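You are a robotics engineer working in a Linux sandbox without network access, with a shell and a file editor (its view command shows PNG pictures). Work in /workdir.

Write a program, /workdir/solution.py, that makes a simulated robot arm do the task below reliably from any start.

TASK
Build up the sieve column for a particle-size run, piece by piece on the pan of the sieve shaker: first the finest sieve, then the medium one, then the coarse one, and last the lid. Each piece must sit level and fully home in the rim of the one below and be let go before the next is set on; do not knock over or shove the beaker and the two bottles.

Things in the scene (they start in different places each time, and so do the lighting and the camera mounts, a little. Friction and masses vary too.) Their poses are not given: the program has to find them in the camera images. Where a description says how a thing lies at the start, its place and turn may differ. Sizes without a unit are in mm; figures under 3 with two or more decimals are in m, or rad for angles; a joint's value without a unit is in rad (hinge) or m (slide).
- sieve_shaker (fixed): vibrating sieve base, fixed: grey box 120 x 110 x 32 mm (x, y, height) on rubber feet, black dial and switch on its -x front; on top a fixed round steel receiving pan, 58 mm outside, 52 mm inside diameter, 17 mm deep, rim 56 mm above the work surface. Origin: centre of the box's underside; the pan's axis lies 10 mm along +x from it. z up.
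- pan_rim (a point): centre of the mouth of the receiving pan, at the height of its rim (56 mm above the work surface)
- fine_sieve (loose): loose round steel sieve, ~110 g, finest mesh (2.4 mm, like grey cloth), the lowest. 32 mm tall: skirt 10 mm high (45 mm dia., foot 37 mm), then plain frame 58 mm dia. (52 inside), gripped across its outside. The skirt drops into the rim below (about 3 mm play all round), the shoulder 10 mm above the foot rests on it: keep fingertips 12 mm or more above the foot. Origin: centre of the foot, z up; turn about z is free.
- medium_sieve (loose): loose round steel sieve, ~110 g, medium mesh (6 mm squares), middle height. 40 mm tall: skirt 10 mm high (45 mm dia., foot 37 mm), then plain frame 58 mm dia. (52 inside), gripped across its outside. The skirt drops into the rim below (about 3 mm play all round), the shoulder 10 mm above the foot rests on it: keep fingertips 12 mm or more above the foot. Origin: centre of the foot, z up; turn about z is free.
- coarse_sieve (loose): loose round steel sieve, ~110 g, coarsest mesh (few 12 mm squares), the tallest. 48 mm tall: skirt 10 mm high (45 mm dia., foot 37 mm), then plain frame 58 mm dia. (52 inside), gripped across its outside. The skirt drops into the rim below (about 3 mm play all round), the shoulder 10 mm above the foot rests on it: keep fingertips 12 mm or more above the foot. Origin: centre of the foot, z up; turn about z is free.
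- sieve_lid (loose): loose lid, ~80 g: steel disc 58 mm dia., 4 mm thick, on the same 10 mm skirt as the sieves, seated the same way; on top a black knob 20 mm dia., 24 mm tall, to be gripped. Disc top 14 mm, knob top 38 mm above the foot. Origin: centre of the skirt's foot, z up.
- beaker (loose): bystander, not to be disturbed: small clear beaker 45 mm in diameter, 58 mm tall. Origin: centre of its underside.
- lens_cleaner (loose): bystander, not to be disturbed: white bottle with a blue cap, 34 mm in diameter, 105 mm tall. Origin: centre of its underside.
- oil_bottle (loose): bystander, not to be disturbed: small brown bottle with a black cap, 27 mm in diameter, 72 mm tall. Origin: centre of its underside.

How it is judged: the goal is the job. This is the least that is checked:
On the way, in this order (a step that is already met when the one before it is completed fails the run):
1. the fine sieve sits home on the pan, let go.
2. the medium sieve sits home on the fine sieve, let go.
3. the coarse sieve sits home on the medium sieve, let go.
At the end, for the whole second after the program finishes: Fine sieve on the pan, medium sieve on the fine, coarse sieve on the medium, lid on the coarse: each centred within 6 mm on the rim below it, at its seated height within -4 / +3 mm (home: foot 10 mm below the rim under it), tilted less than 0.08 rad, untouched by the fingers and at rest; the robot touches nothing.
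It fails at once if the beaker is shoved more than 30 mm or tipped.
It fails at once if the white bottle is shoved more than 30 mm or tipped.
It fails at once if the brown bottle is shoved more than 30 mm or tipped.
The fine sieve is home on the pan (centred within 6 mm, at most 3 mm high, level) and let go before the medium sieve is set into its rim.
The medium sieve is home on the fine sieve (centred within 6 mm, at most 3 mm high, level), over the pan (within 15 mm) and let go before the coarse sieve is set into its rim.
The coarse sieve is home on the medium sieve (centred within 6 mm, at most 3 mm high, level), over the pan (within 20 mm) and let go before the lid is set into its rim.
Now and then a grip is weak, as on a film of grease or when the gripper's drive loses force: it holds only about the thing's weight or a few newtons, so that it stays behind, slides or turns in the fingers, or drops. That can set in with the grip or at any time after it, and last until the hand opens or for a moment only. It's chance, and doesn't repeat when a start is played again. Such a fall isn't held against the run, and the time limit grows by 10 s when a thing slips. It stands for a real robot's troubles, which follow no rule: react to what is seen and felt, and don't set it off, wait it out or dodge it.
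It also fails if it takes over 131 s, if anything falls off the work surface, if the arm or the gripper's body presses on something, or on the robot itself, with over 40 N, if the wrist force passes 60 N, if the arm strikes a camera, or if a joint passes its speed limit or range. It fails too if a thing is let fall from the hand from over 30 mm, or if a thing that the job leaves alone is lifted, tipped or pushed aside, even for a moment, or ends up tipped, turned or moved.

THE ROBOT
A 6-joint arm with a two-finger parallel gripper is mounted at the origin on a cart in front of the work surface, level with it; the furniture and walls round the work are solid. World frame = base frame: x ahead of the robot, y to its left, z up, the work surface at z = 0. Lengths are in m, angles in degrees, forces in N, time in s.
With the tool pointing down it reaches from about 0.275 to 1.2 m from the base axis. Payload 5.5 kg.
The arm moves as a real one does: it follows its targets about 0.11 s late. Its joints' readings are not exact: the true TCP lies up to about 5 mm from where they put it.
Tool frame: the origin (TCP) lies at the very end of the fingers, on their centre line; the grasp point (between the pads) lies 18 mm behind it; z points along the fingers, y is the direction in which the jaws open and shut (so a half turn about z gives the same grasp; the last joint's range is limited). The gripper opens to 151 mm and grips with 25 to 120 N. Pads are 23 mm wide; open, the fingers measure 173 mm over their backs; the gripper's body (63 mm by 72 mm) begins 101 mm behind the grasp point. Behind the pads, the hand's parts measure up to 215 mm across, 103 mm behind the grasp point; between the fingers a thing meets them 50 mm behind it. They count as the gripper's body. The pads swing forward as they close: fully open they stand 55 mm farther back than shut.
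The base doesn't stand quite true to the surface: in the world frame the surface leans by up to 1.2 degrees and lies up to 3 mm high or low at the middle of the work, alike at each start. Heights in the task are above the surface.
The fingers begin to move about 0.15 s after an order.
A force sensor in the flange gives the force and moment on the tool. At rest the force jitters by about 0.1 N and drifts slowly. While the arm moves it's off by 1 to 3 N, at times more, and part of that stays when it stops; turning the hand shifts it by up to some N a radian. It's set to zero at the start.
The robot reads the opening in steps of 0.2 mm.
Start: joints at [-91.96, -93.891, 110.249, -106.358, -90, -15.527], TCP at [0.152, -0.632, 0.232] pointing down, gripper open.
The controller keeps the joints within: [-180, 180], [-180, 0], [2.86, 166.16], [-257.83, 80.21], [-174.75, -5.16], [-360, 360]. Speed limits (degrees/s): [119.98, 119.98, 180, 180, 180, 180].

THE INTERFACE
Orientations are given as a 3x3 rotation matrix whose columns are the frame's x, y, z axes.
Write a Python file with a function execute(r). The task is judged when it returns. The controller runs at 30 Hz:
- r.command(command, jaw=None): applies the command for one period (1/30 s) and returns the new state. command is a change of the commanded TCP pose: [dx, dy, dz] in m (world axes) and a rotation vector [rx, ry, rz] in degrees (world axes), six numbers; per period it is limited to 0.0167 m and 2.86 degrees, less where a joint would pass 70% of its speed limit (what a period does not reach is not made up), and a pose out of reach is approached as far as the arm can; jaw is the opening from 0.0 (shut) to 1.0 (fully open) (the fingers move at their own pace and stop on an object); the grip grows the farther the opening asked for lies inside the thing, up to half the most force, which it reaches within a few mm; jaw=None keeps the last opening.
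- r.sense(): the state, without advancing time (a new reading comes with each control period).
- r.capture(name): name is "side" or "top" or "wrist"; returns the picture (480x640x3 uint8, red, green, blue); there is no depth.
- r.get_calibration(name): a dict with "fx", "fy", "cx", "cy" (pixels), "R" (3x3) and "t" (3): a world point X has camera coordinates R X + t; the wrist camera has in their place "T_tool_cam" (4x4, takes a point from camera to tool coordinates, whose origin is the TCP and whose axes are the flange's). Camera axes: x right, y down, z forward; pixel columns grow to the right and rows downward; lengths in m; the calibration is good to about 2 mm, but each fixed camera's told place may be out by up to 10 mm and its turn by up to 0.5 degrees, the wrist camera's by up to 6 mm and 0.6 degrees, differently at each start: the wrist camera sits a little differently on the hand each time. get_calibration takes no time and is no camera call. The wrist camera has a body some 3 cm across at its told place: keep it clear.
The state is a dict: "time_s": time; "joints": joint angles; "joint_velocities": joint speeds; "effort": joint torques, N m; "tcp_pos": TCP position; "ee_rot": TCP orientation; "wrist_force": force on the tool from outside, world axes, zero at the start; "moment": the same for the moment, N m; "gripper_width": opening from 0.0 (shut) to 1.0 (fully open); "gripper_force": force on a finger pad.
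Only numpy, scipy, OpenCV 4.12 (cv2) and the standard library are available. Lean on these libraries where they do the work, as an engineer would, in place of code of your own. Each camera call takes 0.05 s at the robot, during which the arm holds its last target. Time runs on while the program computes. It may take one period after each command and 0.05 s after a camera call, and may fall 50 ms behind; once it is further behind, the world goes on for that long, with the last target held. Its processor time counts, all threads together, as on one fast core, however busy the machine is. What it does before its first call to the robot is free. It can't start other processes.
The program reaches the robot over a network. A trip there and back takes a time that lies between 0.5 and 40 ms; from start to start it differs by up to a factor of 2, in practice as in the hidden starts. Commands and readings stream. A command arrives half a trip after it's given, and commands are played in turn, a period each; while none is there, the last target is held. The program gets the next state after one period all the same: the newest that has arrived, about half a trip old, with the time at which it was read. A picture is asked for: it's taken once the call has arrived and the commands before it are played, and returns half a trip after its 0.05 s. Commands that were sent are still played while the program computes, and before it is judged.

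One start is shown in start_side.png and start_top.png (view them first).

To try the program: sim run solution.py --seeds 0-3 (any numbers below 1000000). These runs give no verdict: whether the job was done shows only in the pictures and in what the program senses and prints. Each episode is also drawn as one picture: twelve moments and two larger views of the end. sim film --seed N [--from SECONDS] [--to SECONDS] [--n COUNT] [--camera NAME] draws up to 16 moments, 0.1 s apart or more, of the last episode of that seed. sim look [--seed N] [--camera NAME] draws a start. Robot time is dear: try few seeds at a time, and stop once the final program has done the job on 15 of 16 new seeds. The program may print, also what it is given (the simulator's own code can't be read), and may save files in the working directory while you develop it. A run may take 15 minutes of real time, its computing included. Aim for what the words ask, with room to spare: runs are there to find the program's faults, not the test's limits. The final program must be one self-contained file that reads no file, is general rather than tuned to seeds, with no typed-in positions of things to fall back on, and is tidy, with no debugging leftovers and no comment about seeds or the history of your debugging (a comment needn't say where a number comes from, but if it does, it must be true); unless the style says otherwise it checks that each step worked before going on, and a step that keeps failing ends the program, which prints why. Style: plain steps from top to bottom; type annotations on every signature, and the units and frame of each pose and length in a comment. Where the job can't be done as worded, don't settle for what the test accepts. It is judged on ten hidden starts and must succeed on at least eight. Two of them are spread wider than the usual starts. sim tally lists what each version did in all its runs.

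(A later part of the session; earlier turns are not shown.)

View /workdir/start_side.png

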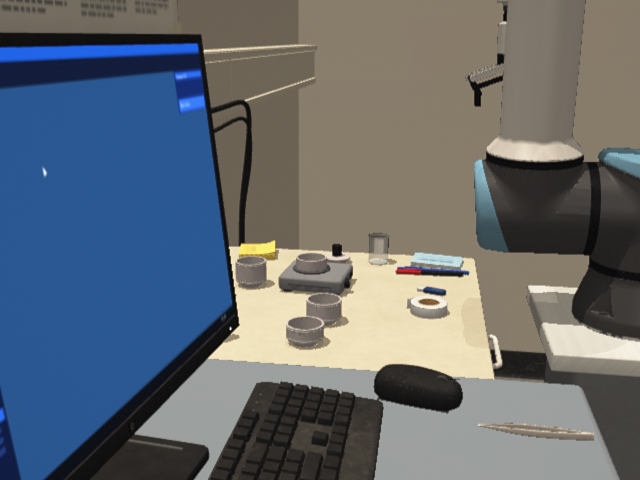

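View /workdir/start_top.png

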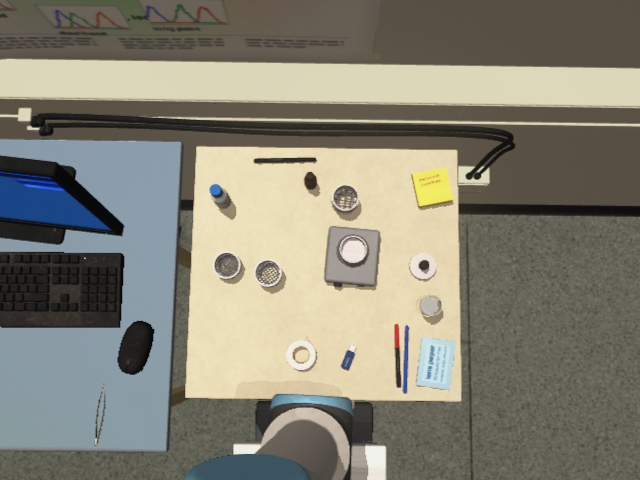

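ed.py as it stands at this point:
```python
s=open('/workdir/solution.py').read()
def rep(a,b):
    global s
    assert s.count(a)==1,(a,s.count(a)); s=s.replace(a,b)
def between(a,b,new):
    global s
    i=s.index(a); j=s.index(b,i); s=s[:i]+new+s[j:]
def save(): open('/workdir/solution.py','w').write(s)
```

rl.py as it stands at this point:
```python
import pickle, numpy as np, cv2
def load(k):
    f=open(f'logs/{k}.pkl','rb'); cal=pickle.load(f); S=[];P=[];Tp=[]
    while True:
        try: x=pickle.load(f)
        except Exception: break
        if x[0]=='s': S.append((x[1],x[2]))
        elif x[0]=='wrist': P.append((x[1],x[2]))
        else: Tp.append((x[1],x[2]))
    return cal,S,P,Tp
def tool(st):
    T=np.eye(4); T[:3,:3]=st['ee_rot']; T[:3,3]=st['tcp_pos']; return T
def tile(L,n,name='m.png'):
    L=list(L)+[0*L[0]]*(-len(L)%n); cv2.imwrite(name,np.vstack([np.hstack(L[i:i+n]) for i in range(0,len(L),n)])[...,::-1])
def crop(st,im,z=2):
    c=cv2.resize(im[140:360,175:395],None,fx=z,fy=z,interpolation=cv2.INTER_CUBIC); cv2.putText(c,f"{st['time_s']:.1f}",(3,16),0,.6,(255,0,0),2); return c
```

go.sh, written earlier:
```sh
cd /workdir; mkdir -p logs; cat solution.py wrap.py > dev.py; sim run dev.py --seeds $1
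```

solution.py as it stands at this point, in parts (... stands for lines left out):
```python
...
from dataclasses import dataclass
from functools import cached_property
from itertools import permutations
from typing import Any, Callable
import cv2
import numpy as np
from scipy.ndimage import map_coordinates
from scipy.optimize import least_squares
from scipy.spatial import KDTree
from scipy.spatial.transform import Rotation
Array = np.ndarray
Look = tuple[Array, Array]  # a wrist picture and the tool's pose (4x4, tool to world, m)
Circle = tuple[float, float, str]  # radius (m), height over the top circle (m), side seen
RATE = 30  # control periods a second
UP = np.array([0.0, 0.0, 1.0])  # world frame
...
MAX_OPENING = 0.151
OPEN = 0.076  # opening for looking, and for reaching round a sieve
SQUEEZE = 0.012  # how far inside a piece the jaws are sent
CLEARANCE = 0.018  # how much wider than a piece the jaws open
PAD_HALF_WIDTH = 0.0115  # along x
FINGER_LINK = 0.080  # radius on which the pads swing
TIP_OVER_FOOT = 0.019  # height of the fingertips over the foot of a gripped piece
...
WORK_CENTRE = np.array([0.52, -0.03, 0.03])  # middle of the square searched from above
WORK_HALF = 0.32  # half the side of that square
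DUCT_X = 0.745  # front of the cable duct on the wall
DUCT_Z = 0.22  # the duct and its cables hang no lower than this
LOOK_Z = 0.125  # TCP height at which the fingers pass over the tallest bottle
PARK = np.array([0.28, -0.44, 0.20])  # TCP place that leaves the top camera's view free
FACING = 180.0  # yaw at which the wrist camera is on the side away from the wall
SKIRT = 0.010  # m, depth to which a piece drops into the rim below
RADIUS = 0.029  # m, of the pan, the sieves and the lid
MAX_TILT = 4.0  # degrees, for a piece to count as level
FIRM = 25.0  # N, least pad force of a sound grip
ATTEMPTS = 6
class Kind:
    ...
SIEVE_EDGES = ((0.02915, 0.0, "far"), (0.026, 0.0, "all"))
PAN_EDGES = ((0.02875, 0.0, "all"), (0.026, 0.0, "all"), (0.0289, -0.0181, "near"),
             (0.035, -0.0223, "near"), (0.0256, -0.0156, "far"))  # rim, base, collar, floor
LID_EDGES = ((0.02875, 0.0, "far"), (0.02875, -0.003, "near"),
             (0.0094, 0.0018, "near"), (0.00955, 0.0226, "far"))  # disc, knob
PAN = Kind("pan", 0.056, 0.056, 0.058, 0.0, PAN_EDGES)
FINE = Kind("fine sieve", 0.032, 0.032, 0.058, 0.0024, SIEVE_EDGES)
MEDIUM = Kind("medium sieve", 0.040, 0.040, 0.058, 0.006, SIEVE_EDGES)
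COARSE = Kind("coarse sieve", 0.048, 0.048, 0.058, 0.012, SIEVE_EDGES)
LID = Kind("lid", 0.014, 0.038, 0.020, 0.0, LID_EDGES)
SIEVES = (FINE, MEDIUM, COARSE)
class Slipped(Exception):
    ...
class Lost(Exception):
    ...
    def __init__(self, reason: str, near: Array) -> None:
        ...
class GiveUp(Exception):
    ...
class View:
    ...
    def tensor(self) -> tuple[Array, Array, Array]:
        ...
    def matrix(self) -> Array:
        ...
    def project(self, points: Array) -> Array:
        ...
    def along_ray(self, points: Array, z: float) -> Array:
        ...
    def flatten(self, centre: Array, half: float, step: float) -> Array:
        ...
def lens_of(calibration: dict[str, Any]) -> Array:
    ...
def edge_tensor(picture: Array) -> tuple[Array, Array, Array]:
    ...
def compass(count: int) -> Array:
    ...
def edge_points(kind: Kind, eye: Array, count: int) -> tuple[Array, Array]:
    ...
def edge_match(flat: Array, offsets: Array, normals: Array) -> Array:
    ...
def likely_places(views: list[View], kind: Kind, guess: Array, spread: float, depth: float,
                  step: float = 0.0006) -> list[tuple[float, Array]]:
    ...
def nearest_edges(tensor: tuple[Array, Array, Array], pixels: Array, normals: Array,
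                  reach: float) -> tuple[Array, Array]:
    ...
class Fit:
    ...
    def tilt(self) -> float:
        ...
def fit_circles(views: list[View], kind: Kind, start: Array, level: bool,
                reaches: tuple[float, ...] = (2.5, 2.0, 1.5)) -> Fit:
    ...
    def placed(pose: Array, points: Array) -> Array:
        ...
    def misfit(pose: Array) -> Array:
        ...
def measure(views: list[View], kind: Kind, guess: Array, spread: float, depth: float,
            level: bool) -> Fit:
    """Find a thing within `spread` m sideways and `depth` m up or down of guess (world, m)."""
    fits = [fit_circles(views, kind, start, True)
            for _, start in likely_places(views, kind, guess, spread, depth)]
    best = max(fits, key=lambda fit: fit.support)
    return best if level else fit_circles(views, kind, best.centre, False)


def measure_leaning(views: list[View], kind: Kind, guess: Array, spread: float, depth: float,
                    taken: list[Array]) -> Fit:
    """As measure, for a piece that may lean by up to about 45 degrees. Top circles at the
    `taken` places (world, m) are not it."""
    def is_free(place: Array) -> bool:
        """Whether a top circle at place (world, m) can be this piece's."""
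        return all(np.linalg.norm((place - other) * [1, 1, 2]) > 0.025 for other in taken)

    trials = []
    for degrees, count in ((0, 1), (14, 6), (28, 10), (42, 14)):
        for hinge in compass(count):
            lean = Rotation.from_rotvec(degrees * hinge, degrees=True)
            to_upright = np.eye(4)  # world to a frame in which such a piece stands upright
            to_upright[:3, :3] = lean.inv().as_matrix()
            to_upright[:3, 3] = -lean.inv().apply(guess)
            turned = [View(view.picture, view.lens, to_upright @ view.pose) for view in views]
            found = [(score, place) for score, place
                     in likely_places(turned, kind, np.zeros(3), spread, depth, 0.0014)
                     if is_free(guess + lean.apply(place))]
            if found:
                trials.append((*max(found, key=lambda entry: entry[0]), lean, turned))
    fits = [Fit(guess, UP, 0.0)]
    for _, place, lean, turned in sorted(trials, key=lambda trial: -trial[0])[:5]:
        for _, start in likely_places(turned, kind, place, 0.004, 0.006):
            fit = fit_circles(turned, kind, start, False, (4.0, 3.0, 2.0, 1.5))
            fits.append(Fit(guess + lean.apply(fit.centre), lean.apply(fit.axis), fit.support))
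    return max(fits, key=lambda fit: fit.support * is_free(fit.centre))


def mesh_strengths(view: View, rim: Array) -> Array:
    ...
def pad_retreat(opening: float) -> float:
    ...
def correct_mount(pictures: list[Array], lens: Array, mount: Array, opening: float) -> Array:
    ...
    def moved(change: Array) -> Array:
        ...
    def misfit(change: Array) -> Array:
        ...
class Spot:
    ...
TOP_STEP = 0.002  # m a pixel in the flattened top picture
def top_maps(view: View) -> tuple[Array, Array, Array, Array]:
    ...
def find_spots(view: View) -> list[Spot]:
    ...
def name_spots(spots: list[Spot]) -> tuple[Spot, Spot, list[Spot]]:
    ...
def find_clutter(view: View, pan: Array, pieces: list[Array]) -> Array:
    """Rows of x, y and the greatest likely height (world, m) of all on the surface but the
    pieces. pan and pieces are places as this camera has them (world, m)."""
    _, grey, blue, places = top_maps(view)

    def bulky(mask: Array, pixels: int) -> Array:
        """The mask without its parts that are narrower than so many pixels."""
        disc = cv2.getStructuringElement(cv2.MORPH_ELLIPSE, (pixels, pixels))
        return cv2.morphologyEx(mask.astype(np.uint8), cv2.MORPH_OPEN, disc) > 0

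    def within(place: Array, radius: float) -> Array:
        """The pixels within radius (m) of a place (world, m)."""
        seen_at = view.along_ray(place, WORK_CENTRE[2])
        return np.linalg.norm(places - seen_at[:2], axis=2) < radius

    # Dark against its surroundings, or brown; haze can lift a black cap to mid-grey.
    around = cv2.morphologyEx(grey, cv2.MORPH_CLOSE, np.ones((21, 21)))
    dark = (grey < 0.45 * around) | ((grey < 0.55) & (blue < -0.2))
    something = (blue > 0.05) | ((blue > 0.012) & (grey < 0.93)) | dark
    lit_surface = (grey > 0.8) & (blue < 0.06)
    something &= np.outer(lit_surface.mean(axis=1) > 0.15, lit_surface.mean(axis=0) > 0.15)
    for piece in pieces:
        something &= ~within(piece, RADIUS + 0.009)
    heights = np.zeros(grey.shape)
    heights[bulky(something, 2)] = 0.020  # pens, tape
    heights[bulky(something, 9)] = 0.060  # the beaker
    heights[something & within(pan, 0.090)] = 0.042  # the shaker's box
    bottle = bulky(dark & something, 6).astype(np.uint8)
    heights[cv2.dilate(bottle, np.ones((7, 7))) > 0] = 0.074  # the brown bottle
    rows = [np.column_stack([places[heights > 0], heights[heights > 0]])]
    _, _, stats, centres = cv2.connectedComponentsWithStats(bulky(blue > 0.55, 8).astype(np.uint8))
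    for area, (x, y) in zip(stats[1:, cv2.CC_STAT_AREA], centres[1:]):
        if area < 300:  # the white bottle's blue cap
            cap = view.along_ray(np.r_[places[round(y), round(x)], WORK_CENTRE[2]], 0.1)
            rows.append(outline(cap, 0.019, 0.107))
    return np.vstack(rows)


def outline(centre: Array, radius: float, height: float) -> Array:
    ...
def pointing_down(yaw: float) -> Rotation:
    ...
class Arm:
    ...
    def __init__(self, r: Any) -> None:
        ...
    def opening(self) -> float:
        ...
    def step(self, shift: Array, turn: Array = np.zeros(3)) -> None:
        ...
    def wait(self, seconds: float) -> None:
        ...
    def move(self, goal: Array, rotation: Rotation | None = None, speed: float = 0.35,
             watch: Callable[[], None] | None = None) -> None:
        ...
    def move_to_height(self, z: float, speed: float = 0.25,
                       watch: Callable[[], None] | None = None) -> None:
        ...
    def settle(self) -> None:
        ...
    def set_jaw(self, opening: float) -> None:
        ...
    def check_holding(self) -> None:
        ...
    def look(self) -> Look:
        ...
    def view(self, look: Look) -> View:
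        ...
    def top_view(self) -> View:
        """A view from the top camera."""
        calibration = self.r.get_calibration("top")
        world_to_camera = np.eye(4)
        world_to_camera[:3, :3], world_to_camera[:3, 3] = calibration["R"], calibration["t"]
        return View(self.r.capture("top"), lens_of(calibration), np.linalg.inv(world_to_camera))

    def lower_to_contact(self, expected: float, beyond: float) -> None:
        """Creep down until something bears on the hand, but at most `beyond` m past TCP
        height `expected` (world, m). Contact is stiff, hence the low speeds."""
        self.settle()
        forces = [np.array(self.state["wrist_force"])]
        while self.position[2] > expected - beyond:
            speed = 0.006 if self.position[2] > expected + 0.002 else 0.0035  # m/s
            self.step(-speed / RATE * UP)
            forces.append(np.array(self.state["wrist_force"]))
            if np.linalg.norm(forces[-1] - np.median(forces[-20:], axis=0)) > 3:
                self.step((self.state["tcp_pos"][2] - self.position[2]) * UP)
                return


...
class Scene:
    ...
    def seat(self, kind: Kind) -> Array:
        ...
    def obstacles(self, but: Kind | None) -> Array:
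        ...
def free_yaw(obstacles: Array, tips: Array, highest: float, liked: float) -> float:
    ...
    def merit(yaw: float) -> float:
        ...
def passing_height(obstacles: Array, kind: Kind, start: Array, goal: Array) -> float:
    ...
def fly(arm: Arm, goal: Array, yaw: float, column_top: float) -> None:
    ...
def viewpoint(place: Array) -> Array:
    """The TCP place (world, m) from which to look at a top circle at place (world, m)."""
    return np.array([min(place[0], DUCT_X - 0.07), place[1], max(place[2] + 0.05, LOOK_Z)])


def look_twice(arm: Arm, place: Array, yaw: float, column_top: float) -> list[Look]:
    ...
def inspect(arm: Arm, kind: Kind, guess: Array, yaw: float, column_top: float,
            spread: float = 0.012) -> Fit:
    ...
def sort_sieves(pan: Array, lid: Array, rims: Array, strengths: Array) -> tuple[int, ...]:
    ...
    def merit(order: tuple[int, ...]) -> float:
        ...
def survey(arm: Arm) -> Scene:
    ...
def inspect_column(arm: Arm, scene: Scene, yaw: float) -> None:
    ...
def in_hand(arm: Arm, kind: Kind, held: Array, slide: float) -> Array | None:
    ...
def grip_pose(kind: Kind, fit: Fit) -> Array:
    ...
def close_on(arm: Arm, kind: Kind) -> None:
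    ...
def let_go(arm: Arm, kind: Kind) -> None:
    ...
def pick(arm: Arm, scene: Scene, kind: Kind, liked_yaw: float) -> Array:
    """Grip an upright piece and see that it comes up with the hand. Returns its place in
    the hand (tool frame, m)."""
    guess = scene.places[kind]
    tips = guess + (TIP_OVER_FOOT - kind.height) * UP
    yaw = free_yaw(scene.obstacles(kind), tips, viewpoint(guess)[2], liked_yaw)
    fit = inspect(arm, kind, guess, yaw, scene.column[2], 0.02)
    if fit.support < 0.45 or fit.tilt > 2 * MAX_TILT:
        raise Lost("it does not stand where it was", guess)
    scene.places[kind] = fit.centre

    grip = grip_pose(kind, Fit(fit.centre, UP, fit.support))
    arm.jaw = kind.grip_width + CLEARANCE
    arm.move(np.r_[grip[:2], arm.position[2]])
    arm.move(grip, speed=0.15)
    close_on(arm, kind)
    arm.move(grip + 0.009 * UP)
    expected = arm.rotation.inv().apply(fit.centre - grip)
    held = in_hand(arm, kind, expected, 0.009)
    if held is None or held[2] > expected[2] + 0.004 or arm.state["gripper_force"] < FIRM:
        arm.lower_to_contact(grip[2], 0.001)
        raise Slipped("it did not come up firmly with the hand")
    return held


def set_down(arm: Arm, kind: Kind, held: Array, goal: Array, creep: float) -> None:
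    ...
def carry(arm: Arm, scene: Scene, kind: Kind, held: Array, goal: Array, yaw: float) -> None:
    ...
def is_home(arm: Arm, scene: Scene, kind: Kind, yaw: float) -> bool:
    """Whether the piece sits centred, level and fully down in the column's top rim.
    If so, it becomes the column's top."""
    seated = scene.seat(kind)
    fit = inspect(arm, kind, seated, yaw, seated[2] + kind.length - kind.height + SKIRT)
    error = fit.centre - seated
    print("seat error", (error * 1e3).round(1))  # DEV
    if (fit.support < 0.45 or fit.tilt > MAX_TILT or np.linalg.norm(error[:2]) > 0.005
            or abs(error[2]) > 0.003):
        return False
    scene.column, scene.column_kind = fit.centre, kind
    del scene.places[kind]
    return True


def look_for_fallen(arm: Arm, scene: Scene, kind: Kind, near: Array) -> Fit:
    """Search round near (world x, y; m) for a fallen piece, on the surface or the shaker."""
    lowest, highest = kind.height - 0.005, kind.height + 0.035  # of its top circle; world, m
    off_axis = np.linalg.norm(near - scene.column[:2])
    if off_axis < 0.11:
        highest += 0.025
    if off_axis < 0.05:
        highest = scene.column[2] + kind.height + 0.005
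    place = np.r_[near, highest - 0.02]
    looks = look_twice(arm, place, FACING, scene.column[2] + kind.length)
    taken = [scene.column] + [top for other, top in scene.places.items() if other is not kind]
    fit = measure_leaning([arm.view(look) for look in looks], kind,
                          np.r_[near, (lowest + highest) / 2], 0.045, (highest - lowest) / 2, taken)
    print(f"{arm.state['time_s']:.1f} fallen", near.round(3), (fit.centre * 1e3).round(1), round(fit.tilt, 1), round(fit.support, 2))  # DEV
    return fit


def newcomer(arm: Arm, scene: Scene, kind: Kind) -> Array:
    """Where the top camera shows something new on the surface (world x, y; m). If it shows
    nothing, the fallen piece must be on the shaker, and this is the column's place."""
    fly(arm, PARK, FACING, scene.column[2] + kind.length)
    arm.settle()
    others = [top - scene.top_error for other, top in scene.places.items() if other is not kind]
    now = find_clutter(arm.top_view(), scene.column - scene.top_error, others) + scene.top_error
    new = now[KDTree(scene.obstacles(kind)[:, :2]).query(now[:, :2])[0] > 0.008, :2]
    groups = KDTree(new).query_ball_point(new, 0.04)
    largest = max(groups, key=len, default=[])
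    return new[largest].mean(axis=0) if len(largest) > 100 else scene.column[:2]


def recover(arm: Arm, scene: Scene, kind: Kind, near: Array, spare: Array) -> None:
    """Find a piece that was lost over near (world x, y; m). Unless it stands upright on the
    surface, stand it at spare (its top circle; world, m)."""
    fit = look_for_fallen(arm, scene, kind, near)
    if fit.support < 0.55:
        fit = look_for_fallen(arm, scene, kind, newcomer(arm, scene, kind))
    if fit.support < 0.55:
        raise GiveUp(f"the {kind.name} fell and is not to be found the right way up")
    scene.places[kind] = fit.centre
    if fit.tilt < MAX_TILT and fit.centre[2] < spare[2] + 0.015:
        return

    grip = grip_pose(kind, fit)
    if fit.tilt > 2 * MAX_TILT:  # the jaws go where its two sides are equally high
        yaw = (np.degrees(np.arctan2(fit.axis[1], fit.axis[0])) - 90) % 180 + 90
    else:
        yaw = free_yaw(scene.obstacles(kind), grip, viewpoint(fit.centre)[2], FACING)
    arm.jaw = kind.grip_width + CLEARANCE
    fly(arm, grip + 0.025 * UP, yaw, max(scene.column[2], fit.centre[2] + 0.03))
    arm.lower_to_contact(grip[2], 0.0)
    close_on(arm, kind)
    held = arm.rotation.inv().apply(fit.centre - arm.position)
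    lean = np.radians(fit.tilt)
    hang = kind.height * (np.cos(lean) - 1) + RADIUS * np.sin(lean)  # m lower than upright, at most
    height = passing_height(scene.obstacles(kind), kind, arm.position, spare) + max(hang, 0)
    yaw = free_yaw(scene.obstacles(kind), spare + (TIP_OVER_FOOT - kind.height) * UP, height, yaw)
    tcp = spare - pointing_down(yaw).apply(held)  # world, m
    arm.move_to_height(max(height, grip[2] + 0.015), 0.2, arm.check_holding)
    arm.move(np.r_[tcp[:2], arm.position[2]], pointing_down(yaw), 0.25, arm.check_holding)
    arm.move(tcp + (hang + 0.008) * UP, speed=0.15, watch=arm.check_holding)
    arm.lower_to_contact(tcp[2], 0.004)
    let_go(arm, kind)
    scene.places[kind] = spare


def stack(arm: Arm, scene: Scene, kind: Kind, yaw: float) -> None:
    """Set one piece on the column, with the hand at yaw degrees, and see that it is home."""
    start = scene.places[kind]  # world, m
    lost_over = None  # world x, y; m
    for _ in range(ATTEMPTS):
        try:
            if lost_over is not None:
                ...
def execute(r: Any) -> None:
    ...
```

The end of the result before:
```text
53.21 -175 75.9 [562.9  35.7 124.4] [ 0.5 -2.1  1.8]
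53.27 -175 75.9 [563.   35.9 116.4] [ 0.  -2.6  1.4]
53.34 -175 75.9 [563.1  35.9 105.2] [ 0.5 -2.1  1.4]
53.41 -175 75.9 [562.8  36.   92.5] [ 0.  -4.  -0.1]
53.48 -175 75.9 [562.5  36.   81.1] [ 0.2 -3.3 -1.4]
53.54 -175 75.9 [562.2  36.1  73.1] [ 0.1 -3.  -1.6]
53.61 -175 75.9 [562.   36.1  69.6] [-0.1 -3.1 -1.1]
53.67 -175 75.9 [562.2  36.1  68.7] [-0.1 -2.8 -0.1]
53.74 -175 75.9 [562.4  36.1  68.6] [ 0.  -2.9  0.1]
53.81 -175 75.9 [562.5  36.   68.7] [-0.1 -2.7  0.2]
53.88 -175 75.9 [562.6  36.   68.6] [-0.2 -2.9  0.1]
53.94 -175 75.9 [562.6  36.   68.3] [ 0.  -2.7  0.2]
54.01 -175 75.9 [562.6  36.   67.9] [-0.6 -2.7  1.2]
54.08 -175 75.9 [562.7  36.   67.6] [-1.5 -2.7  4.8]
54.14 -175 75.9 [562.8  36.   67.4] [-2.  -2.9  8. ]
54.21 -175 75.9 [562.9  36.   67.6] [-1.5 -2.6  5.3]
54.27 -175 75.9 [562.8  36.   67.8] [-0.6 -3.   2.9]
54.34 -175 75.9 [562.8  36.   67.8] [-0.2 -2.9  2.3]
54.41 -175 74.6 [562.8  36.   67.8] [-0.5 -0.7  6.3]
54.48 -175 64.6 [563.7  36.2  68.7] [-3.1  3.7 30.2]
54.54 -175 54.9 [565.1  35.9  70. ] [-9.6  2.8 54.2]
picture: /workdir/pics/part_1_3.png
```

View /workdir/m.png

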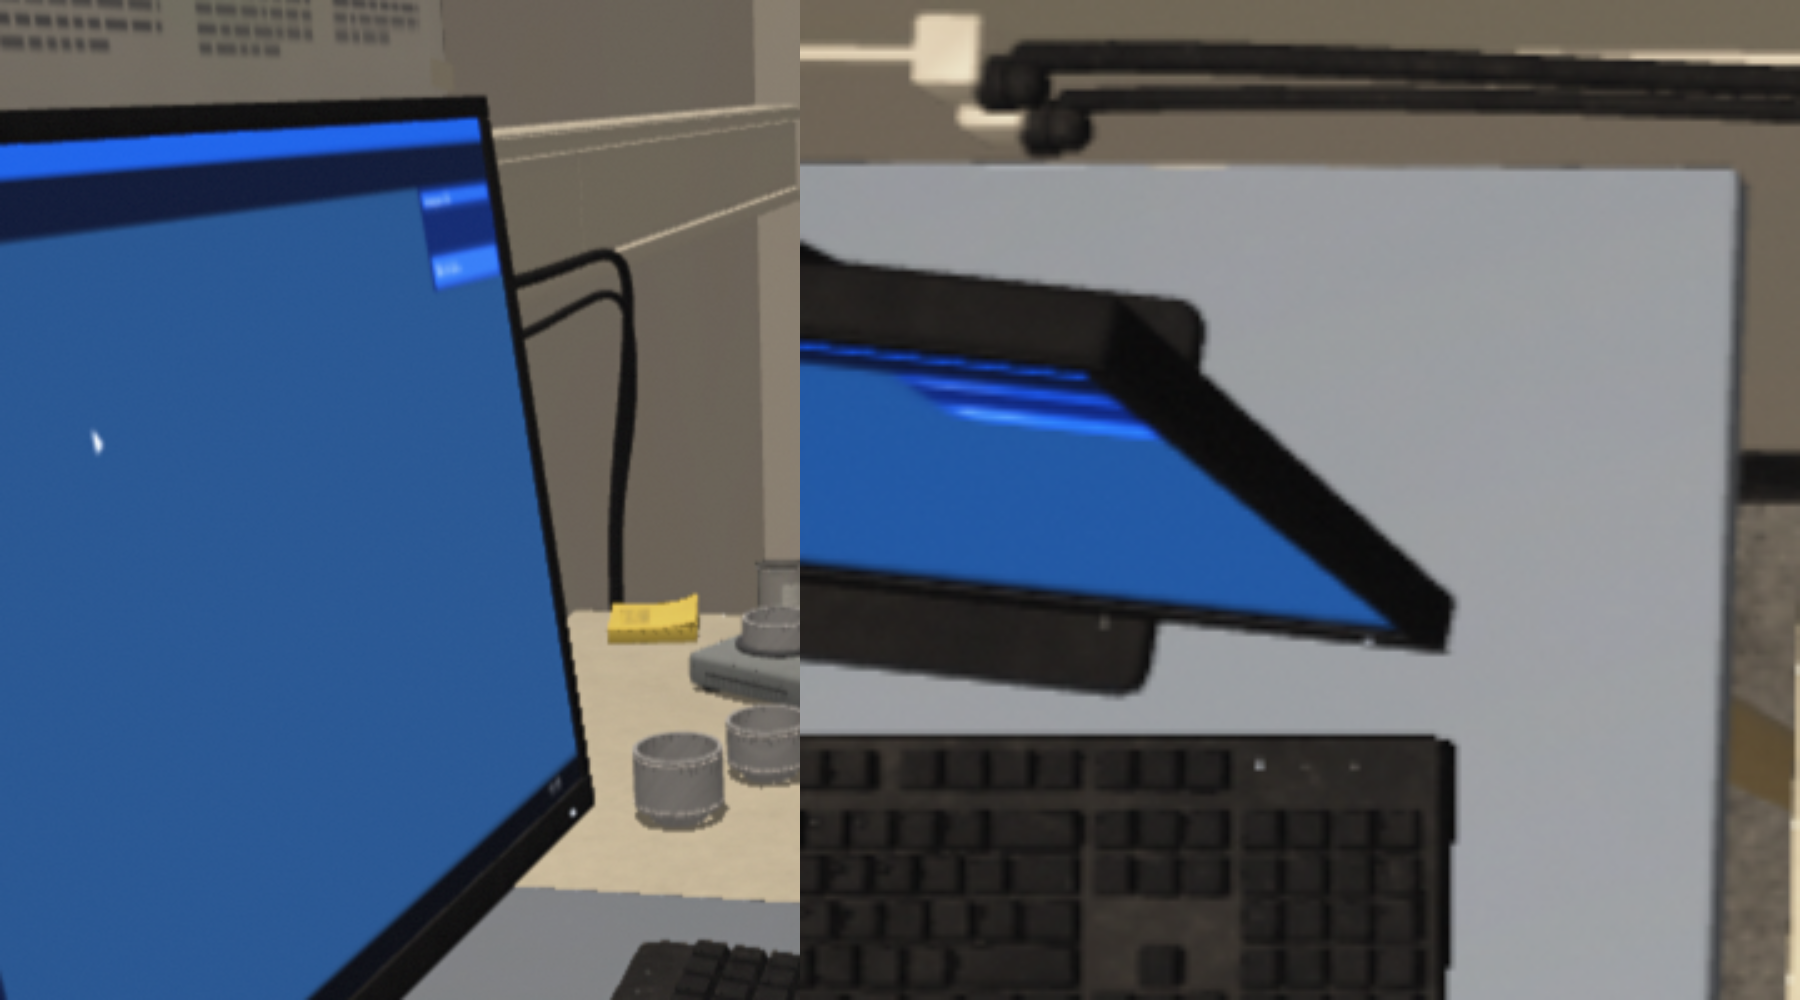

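```bash
cd /workdir; python3 - <<'E'
from ed import *
between("def measure_leaning","    trials = []",'''def measure_leaning(views: list[View], kind: Kind, guess: Array, spread: float, depth: float,
                    taken: list[Array]) -> Fit:
    """As measure, for a piece that may lean by up to about 45 degrees. It cannot be inside
    the things whose top circles are at the `taken` places (world, m)."""
    def is_free(place: Array) -> bool:
        """Whether there is room for a top circle at place (world, m)."""
        return all(np.linalg.norm((place - other)[:2]) > 0.04
                   or place[2] > other[2] + max(kind.height - 2 * SKIRT, 0) for other in taken)

''')
rep("    return max(fits, key=lambda fit: fit.support * is_free(fit.centre))","    return max((fit for fit in fits if is_free(fit.centre)), key=lambda fit: fit.support,\n               default=Fit(guess, UP, 0.0))")
rep("    fits = [Fit(guess, UP, 0.0)]\n","    fits = []\n")
between("def look_for_fallen","def newcomer",'''def look_for_fallen(arm: Arm, scene: Scene, kind: Kind, near: Array) -> Fit | None:
    """Search round near (world x, y; m) for a fallen piece that is still the right way up,
    on the surface, on the shaker or on the column."""
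    by_column = np.linalg.norm(near - scene.column[:2]) < 0.06
    low = np.r_[near, kind.height + 0.02]  # world, m
    high = scene.seat(kind) + SKIRT * UP  # world, m
    beyond = np.array([0.03, 0, 0.02])  # world, m; keeps the fingers out of the way
    looks = look_twice(arm, np.r_[near, (high if by_column else low)[2]] + beyond, FACING,
                       scene.column[2] + kind.length + SKIRT)
    views = [arm.view(look) for look in looks]
    taken = [scene.column] + [top for other, top in scene.places.items() if other is not kind]
    fit = measure_leaning(views, kind, high, 0.025, 0.014, taken) if by_column else None
    if fit is None or fit.support < 0.6:
        fit = measure_leaning(views, kind, low, 0.05, 0.028, taken)
    print(f"{arm.state['time_s']:.1f} fallen", near.round(3), (fit.centre * 1e3).round(1), round(fit.tilt, 1), round(fit.support, 2))  # DEV
    return fit if fit.support > (0.5 if stands_on_surface(kind, fit) else 0.6) else None


def stands_on_surface(kind: Kind, fit: Fit) -> bool:
    """Whether the piece stands upright on the work surface."""
    return fit.tilt < MAX_TILT and abs(fit.centre[2] - kind.height) < 0.008


''')
between("def recover","def stack",'''def recover(arm: Arm, scene: Scene, kind: Kind, near: Array, spare: Array) -> None:
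    """Find a piece that was lost over near (world x, y; m). Unless it stands upright on the
    surface, stand it at spare (its top circle; world, m)."""
    fit = (look_for_fallen(arm, scene, kind, near)
           or look_for_fallen(arm, scene, kind, newcomer(arm, scene, kind)))
    if fit is None:
        raise GiveUp(f"the {kind.name} fell and is not to be found the right way up")
    scene.places[kind] = fit.centre
    if stands_on_surface(kind, fit):
        return

    tips = TIP_OVER_FOOT - kind.height  # m over its top circle
    if fit.tilt > 2 * MAX_TILT:  # the jaws go where its two sides are equally high
        yaw = (np.degrees(np.arctan2(fit.axis[1], fit.axis[0])) - 90) % 180 + 90
    else:
        yaw = free_yaw(scene.obstacles(kind), fit.centre + tips * UP, viewpoint(fit.centre)[2], FACING)
    grip = grip_pose(kind, fit)
    arm.jaw = kind.grip_width + CLEARANCE
    fly(arm, grip + (kind.length - TIP_OVER_FOOT) * UP, yaw, max(scene.column[2], fit.centre[2] + 0.03))
    if arm.lower_to_contact(grip[2], 0.0):
        arm.move(arm.position + 0.006 * UP)  # the pads swing forward as they close
    close_on(arm, kind)

    foot = arm.rotation.inv().apply(fit.centre - kind.height * fit.axis - arm.position)  # tool, m
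    hang = RADIUS * np.sin(np.radians(fit.tilt))  # m under the foot's centre, at most
    height = passing_height(scene.obstacles(kind), kind, arm.position, spare) + hang
    yaw = free_yaw(scene.obstacles(kind), spare + tips * UP, height, yaw)
    tcp = spare - kind.height * UP - pointing_down(yaw).apply(foot)  # world, m
    arm.move_to_height(max(height, arm.position[2] + 0.015), 0.2, arm.check_holding)
    arm.move(np.r_[tcp[:2], arm.position[2]], pointing_down(yaw), 0.25, arm.check_holding)
    arm.move(tcp + (hang + 0.008) * UP, speed=0.15, watch=arm.check_holding)
    arm.lower_to_contact(tcp[2], 0.004)
    let_go(arm, kind)
    scene.places[kind] = spare


''')
rep("beyond: float) -> None:","beyond: float) -> bool:")
rep('''Contact is stiff, hence the low speeds."""''','''Returns whether it touched. Contact is stiff, hence
        the low speeds."""''')
rep('''* UP)
                return
''','''* UP)
                return True
        return False
''')
rep("= 0.042  # the shaker's box","= 0.036  # the shaker's box")
rep("scene.column[2], 0.02)","scene.column[2], 0.028)")
rep("np.array([min(place[0], DUCT_X - 0.07), place[1], max(place[2] + 0.05, LOOK_Z)])","np.array([min(place[0], DUCT_X - 0.07), min(place[1], MONITOR_Y - 0.15),\n                     max(place[2] + 0.05, LOOK_Z)])")
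rep("LOOK_Z = ","MONITOR_Y = 0.38  # near edge of the monitor on the next desk\nLOOK_Z = ")
save()
E
cat > t10.py <<'E'
from solution import *; from rl import *; import time
np.set_printoptions(precision=1,suppress=True,linewidth=200)
for k,kind,t,col,g,sp,dp in [(33704,LID,77,[.5686,-.1397,.1428],None,.025,.014),(69274,COARSE,58,[.5145,-.1518,.105],None,.025,.014),(69274,COARSE,66.6,[.5145,-.1518,.105],None,.025,.014),(78208,MEDIUM,36.5,[.541,.151,.0776],[.547,.099,.06],.05,.028),(78208,MEDIUM,36.5,[.541,.151,.0776],None,.025,.014),(56470,FINE,33.2,[.442,.127,.056],[.571,.206,.052],.05,.028),(56470,FINE,23.3,[.442,.127,.056],[.488,.172,.052],.05,.028),(56470,FINE,23.3,[.442,.127,.056],None,.025,.014),(42468,LID,75.4,[.411,.163,.147],[.509,.051,.034],.05,.028)]:
    cal,S,P,_=load(k); K=lens_of(cal['wrist']); M=correct_mount([p[1] for p in P[:10]],K,cal['wrist']['T_tool_cam'],P[4][0]['gripper_width']*.151)
    V=[View(im,K,tool(st)@M) for st,im in P if t-1.2<st['time_s']<t+.1]; col=np.array(col); t0=time.process_time()
    f=measure_leaning(V,kind,col+kind.height*UP if g is None else np.array(g),sp,dp,[col]); print(k,kind.name,len(V),f.centre*1e3,round(f.tilt,1),round(f.support,2),round(time.process_time()-t0,2))
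E
python3 t10.py
```

```text
33704 lid 2 [ 564.6 -144.   151.4] 29.1 0.63 1.46
69274 coarse sieve 2 [ 514.5 -157.2  145.4] 14.0 0.47 1.22
69274 coarse sieve 2 [ 517.  -159.   144.5] 21.8 0.74 1.24
78208 medium sieve 2 [526.7  54.6  41.6] 31.7 0.67 2.33
78208 medium sieve 2 [530.8 149.1 103. ] 9.0 0.52 1.24
56470 fine sieve 2 [568.6 208.9  24. ] 1.8 0.5 2.31
56470 fine sieve 2 [439.  131.2  68.4] 8.7 0.53 2.26
56470 fine sieve 2 [439.  131.2  68.3] 8.8 0.51 1.12
42468 lid 2 [507.7  47.    1.9] 52.5 0.44 2.13
```

```bash
cd /workdir; sed -i 's/abs(fit.centre\[2\] - kind.height) < 0.008/abs(fit.centre[2] - kind.height) < 0.007/' solution.py; bash go.sh 167,136,164,25,41,20,71,23 > r1.txt; grep -v "survey\|order\|hand \|contact\|seat err\|mount\|inspect\|drawn\|: home" r1.txt; grep -c "lid: home" r1.txt; grep "inspect" r1.txt | awk '{print $(NF-1),$NF}' | sort -n | tail -5;  grep "inspect" r1.txt | awk '{print $NF}' | sort -n | head -5; grep "contact" r1.txt | awk '{printf $3" "}'; grep "seat err\|order\|survey" r1.txt
```

```text
seed 167: stopped at 29.99 s: the arm or the gripper's body pressed on something with over 40 N (gripper body/arm wrist3 on cable_right_0_c0) (29.99 s, 2.15 s of it while the program computed)
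  peaks (forces smoothed over 0.04 s; joint_speed as a share of its limit): {'wrist_N': 43.56, 'joint_speed': 0.52}
  printed:
    log 59487
seed 136: ran (94.14 s, 6.06 s of it while the program computed)
  peaks (forces smoothed over 0.04 s; joint_speed as a share of its limit): {'wrist_N': 17.58, 'joint_speed': 0.51}
  printed:
    log 23606
    lid: it did not come up firmly with the hand
    lid: it is not between the fingers
    74.0 fallen [ 0.505 -0.066] [506.4 -71.5  12.2] 1.0 0.86
seed 164: stopped at 31.67 s: the arm or the gripper's body pressed on something with over 40 N (gripper body/arm wrist3 on cable_right_0_c0) (31.67 s, 2.01 s of it while the program computed)
  peaks (forces smoothed over 0.04 s; joint_speed as a share of its limit): {'wrist_N': 41.52, 'joint_speed': 0.53}
  printed:
    log 38749
seed 25: stopped at 30.78 s: the arm or the gripper's body pressed on something with over 40 N (gripper body/arm wrist3 on cable_right_0_c0) (30.78 s, 2.1 s of it while the program computed)
  peaks (forces smoothed over 0.04 s; joint_speed as a share of its limit): {'wrist_N': 42.95, 'joint_speed': 0.54}
  printed:
    log 56807
seed 41: ran (69.74 s, 3.5 s of it while the program computed)
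  peaks (forces smoothed over 0.04 s; joint_speed as a share of its limit): {'wrist_N': 14.93, 'joint_speed': 0.51}
  printed:
    log 80939
seed 20: ran (68.58 s, 3.55 s of it while the program computed)
  peaks (forces smoothed over 0.04 s; joint_speed as a share of its limit): {'wrist_N': 18.77, 'joint_speed': 0.54}
  printed:
    log 23264
seed 71: ran (69.8 s, 3.57 s of it while the program computed)
  peaks (forces smoothed over 0.04 s; joint_speed as a share of its limit): {'wrist_N': 17.17, 'joint_speed': 0.51}
  printed:
    log 86778
seed 23: ran (71.26 s, 3.54 s of it while the program computed)
  peaks (forces smoothed over 0.04 s; joint_speed as a share of its limit): {'wrist_N': 16.27, 'joint_speed': 0.53}
  printed:
    log 32581
8 run
5
1.2 0.81
1.3 0.67
1.5 0.91
1.5 0.92
2.0 0.96
0.62
0.64
0.67
0.68
0.71
0.5 0.8 0.1 0.5 -2.1 0.2 -0.4 0.7 0.2 0.7 -0.4 0.2 0.1 0.3 -0.9 0.6 0.5 0.6 -0.8 0.4 -0.2 0.5 -1.7     survey [556.5  50.6  54.1] [-0.5  0.5 -1.9] 0.86
    survey [ 570.7 -190.3    9.3] [-3.3 -2.7 -4.7] 0.89
    survey [585.9 -96.7  28.6] [ -2.7  -1.1 -11.4] 0.93
    survey [378.5 211.9  48.9] [0.3 1.8 8.9] 0.86
    survey [697.8  43.2  36.8] [ 2.   1.8 -3.2] 0.81
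      order (0, 1, 2) -1.2 4.9
      order (0, 2, 1) 4.2 1.2
      order (1, 0, 2) -11.4 8.6
      order (2, 0, 1) -5.8 8.7
    seat error [ 0.  -0.7  0.1]
    survey [668.2  10.5  53.2] [ -4.7 -15.9  -2.8] 0.83
    survey [505.3 -64.3  13.3] [ -7.9 -16.4  -0.7] 0.87
    survey [508.1 196.8  32.1] [ -5.1 -17.2  -7.9] 0.78
    survey [429.8 -24.8  38.3] [ -5.9 -16.5  -1.7] 0.76
    survey [ 487.3 -269.9   44.4] [ -8.  -17.4   4.4] 0.86
      order (0, 1, 2) 5.9 1.7
      order (0, 2, 1) -1.1 9.5
      order (1, 0, 2) -8.2 9.4
      order (1, 2, 0) -5.6 10.6
      order (2, 0, 1) -15.3 9.5
      order (2, 1, 0) -5.7 5.1
    seat error [ 0.4 -0.7  0.5]
    seat error [ 0.3 -0.8 -0.2]
    seat error [ 0.8 -1.  -0.5]
    seat error [-0.7  0.1 -0.3]
    survey [ 532.4 -245.4   52.4] [ 2.9 -3.1 -3.6] 0.89
    survey [433.8 203.4  14.6] [5.4 4.3 0.6] 0.9
    survey [552.9 -36.6  30. ] [  4.    5.5 -10. ] 0.92
    survey [ 614.8 -145.3   44.8] [2.4 4.1 4.8] 0.87
    survey [693.8  22.9  37.8] [ 3.9  5.4 -2.2] 0.8
      order (0, 1, 2) -5.6 9.7
      order (0, 2, 1) 1.2 0.9
      order (2, 0, 1) -9.1 9.5
    seat error [ 0.1 -0.4  0.6]
    survey [576.6 -17.5  54.1] [13.9 -1.3 -1.9] 0.86
    survey [548.5 155.   12.9] [14.9 -1.2 -1.1] 0.83
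    survey [ 458.3 -110.9   45.3] [ 6.8 -1.5  5.3] 0.9
    survey [ 544.9 -216.4   27.4] [  8.   -5.8 -12.6] 0.95
    survey [686.  -24.4  36.2] [12.1 -4.4 -3.8] 0.9
      order (1, 0, 2) -3.8 6.2
      order (1, 2, 0) 4.3 1.4
      order (2, 1, 0) -7.5 8.6
    seat error [-0.1 -0.7 -0.2]
    survey [534.6 -43.9  53.4] [ 9.2 -7.7 -2.6] 0.74
    survey [ 506.9 -275.9    9.8] [ 9.6 -7.3 -4.2] 0.93
    survey [644.2 182.9  30.4] [12.  -7.4 -9.6] 0.7
    survey [561.9 135.5  47. ] [13.1 -7.1  7. ] 0.61
    survey [664.    1.7  36.9] [12.  -5.9 -3.1] 0.7
      order (0, 1, 2) 2.5 8.3
      order (0, 2, 1) 8.9 1.1
      order (2, 0, 1) -6.3 10.0
    seat error [ 0.8 -0.2  0.5]
    seat error [ 1.1 -0.3 -0.3]
    seat error [ 1.2 -0.6  0.1]
    seat error [0.1 0.  0.1]
    survey [503.6  12.   55.2] [ 3.2  2.8 -0.8] 0.83
    survey [ 511.7 -191.3   10.8] [ 2.6  4.6 -3.2] 0.94
    survey [618.6  96.7  38.8] [ 6.1  3.6 -1.2] 0.9
    survey [ 610.5 -136.1   44.8] [3.8 3.1 4.8] 0.87
    survey [439.5 157.8  32.2] [ 5.6  3.1 -7.8] 0.92
      order (0, 1, 2) -9.0 9.6
      order (0, 2, 1) -8.8 7.7
      order (2, 0, 1) 2.3 1.1
      order (2, 1, 0) -4.7 9.4
    seat error [ 0.6 -0.6  0.4]
    seat error [ 0.9 -0.5  0.1]
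    seat error [ 1.1 -0.6  0. ]
    seat error [ 0.2 -0.3 -0.6]
    survey [659.2  83.9  53.8] [20.3 -5.3 -2.2] 0.7
    survey [ 470.9 -228.9   10.5] [ 7.9 -6.9 -3.5] 0.93
    survey [517.9 142.9  31. ] [ 8.9 -7.6 -9. ] 0.89
    survey [532.2   2.3  37.8] [11.3 -9.2 -2.2] 0.79
    survey [ 521.6 -103.7   45. ] [10.6 -8.   5. ] 0.74
      order (0, 1, 2) 6.0 0.9
      order (0, 2, 1) 0.5 10.9
      order (1, 0, 2) -3.7 10.2
    seat error [ 0.3 -0.1  0.1]
    seat error [ 0.3 -0.3  0. ]
    seat error [ 0.5 -0.4 -0. ]
    seat error [-0.2  0.1 -0.1]
    survey [649.7  80.9  54.4] [ 4.5  3.2 -1.6] 0.82
    survey [452.8 -40.8  11.7] [ 2.2  1.2 -2.3] 0.9
    survey [531.5 153.5  47.5] [ 0.5 -1.   7.5] 0.9
    survey [614.1 -27.8  29. ] [  5.6   4.3 -11. ] 0.91
    survey [ 530.6 -239.2   36.1] [ 5.5  3.3 -3.9] 0.92
      order (1, 0, 2) -0.4 5.0
      order (1, 2, 0) 6.9 1.1
      order (2, 1, 0) -7.9 10.1
    seat error [ 0.5 -0.4  0.5]
    seat error [ 0.2 -0.3  0.1]
    seat error [ 1.2 -0.5 -0.1]
    seat error [-0.2 -0.1 -0.5]
```

```bash
cd /workdir; python3 -c "
from rl import *
np.set_printoptions(precision=3,suppress=True)
for k in (59487,38749,56807):
  c,S,P,T=load(k);print(k)
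  for s,j in S[-7:]:
    R=s['ee_rot'];print(round(s['time_s'],2),round(np.degrees(np.arctan2(R[1,0],R[0,0]))),round(s['gripper_width']*151,1),(s['tcp_pos']*1e3).round(1),s['wrist_force'].round(1),s['moment'].round(2))
cal,ims=pickle.load(open('d/p0.pkl','rb'))
def ray(n,u,v):
    c=cal[n];R=c['R'];return -R.T@c['t'],R.T@np.array([(u-c['cx'])/c['fx'],(v-c['cy'])/c['fy'],1])
g=ims['top'].mean(2)
for u in range(160,500,40): print(u,[v for v in range(112,140) if g[v,u]<50])
g=ims['side'].mean(2)
for u in range(208,246,6): print(u,[v for v in range(95,145) if g[v,u]<50])
"; sim film --seed 167 --from 28.5 --to 30 --n 4 --camera side; grep -A12 "seed 136" r1.txt | head -1; grep -A70 "seed 136" r1.txt | tail -28 | head -18
```

```bash
cd /workdir; ls -t pics | head -12
```

```text
59487
29.76 -145 75.9 [677.2  16.  125. ] [ 0.  -0.2  0.4] [-0.23  0.16 -0.  ]
29.79 -145 75.9 [679.1  18.5 125. ] [ 0.3 -1.  -0.2] [-0.21  0.14 -0.  ]
29.82 -145 75.9 [681.5  21.6 125. ] [ 1.1 -0.4  0.2] [-0.15  0.11  0.01]
29.86 -145 75.9 [684.3  25.2 125. ] [ 1.1  0.7 -0.1] [-0.08  0.04  0.  ]
29.89 -145 75.9 [687.2  29.1 125.1] [2.9 1.  0.3] [ 0.01 -0.02  0.  ]
29.93 -145 75.9 [690.1  32.8 125.1] [ 2.7  1.  -0.2] [ 0.1  -0.09 -0.01]
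29.96 -145 75.9 [692.7  36.2 125.1] [-0.8  0.9  1.4] [ 0.13  0.44 -0.16]
38749
31.44 140 75.9 [689.9  28.8 125. ] [-3.8 -0.8 -0.3] [-0.2  -0.23 -0.17]
31.48 140 75.9 [691.5  26.2 125. ] [-4.3 -1.5  0. ] [-0.22 -0.09 -0.12]
31.51 140 75.9 [691.8  24.7 124.7] [-34.8   5.3   5.3] [1.04 5.84 0.43]
31.54 140 75.9 [691.6  23.9 124.1] [-37.8   4.1   7.2] [0.92 6.27 0.44]
31.57 140 75.9 [691.5  23.5 123.6] [-42.4   2.2  10.8] [0.59 7.05 0.44]
31.61 140 75.9 [691.5  23.2 122.9] [-44.5   0.6  12. ] [0.17 7.4  0.39]
31.64 140 75.9 [691.6  23.  122. ] [-44.6   0.   11.9] [0.04 7.45 0.38]
56807
30.56 -140 75.9 [686.6 -24.2  69.9] [-0.1  1.2  0.8] [-0.02 -0.02 -0.  ]
30.59 -140 75.9 [686.6 -24.2  65. ] [-0.6  1.5  1.2] [-0.02 -0.03 -0.  ]
30.62 -140 75.9 [686.6 -24.2  60.2] [-0.9  1.1  0.9] [-0.02 -0.02 -0.01]
30.66 -140 75.9 [686.5 -24.2  55.4] [0.4 1.  0.1] [-0.02 -0.02 -0.01]
30.69 -140 75.9 [686.5 -24.1  50.6] [0.4 1.8 0.5] [-0.02 -0.02 -0.01]
30.73 -140 75.9 [686.5 -24.2  46.1] [0.2 1.2 0.4] [ 0.   -0.02 -0.01]
30.76 -140 75.9 [686.6 -24.2  41.6] [0.3 1.4 0.7] [-0.01 -0.03 -0.  ]
160 [112, 113, 114, 115, 116, 117, 119, 120, 121, 122]
200 [114, 115, 116, 117, 118, 119, 120, 121, 122, 123, 124]
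240 [115, 116, 117, 118, 119, 120, 122, 123, 124, 125]
280 [116, 117, 118, 119, 120, 121, 124, 125, 126, 127]
320 [117, 118, 119, 120, 121, 122, 124, 125, 126, 127, 128]
360 [117, 118, 119, 120, 121, 122, 124, 125, 126, 127]
400 [117, 118, 119, 120, 121, 122, 124, 125, 126, 127]
440 [117, 118, 119, 120, 121, 122, 123, 124, 125, 126, 127]
480 [118, 119, 120, 121, 122, 123, 125, 126, 127, 128]
208 [110, 111, 112, 113, 114, 129, 130, 131, 132, 133, 134, 135, 136, 137, 138, 139, 140, 141, 142, 143, 144]
214 [108, 109, 110, 111, 112, 129, 130, 131, 132]
220 [106, 107, 108, 109, 110, 126, 127, 128, 129]
226 [104, 105, 106, 107, 108, 123, 124, 125, 126]
232 [102, 103, 104, 105, 106, 120, 121, 122]
238 [100, 101, 102, 103, 104, 117, 118, 119]
244 [100, 101, 102, 103, 116, 117, 118, 119]
picture: /workdir/pics/part_2_167.png
seed 136: ran (94.14 s, 6.06 s of it while the program computed)
    86.4 hand [-1.2 -0.5  8.2] 0.8 0.48 15.3 60.9
    90.1 contact -2.1
    92.7 inspect lid [669.    8.  147.5] 0.8 0.76
    seat error [-0.7  0.1 -0.3]
    lid: home
seed 164: stopped at 31.67 s: the arm or the gripper's body pressed on something with over 40 N (gripper body/arm wrist3 on cable_right_0_c0) (31.67 s, 2.01 s of it while the program computed)
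  peaks (forces smoothed over 0.04 s; joint_speed as a share of its limit): {'wrist_N': 41.52, 'joint_speed': 0.53}
  printed:
    log 38749
    mount [ 0.2 -2.4 -0.4]
    survey [ 532.4 -245.4   52.4] [ 2.9 -3.1 -3.6] 0.89
    survey [433.8 203.4  14.6] [5.4 4.3 0.6] 0.9
    survey [552.9 -36.6  30. ] [  4.    5.5 -10. ] 0.92
    survey [ 614.8 -145.3   44.8] [2.4 4.1 4.8] 0.87
    survey [693.8  22.9  37.8] [ 3.9  5.4 -2.2] 0.8
      order (0, 1, 2) -5.6 9.7
      order (0, 2, 1) 1.2 0.9
      order (2, 0, 1) -9.1 9.5
```

```text
part_2_167.png
film_31_167.png
film_31_164.png
film_31_136.png
film_31_71.png
film_31_41.png
film_31_25.png
film_31_23.png
film_31_20.png
part_1_3.png
film_23_5.png
film_23_4.png
```

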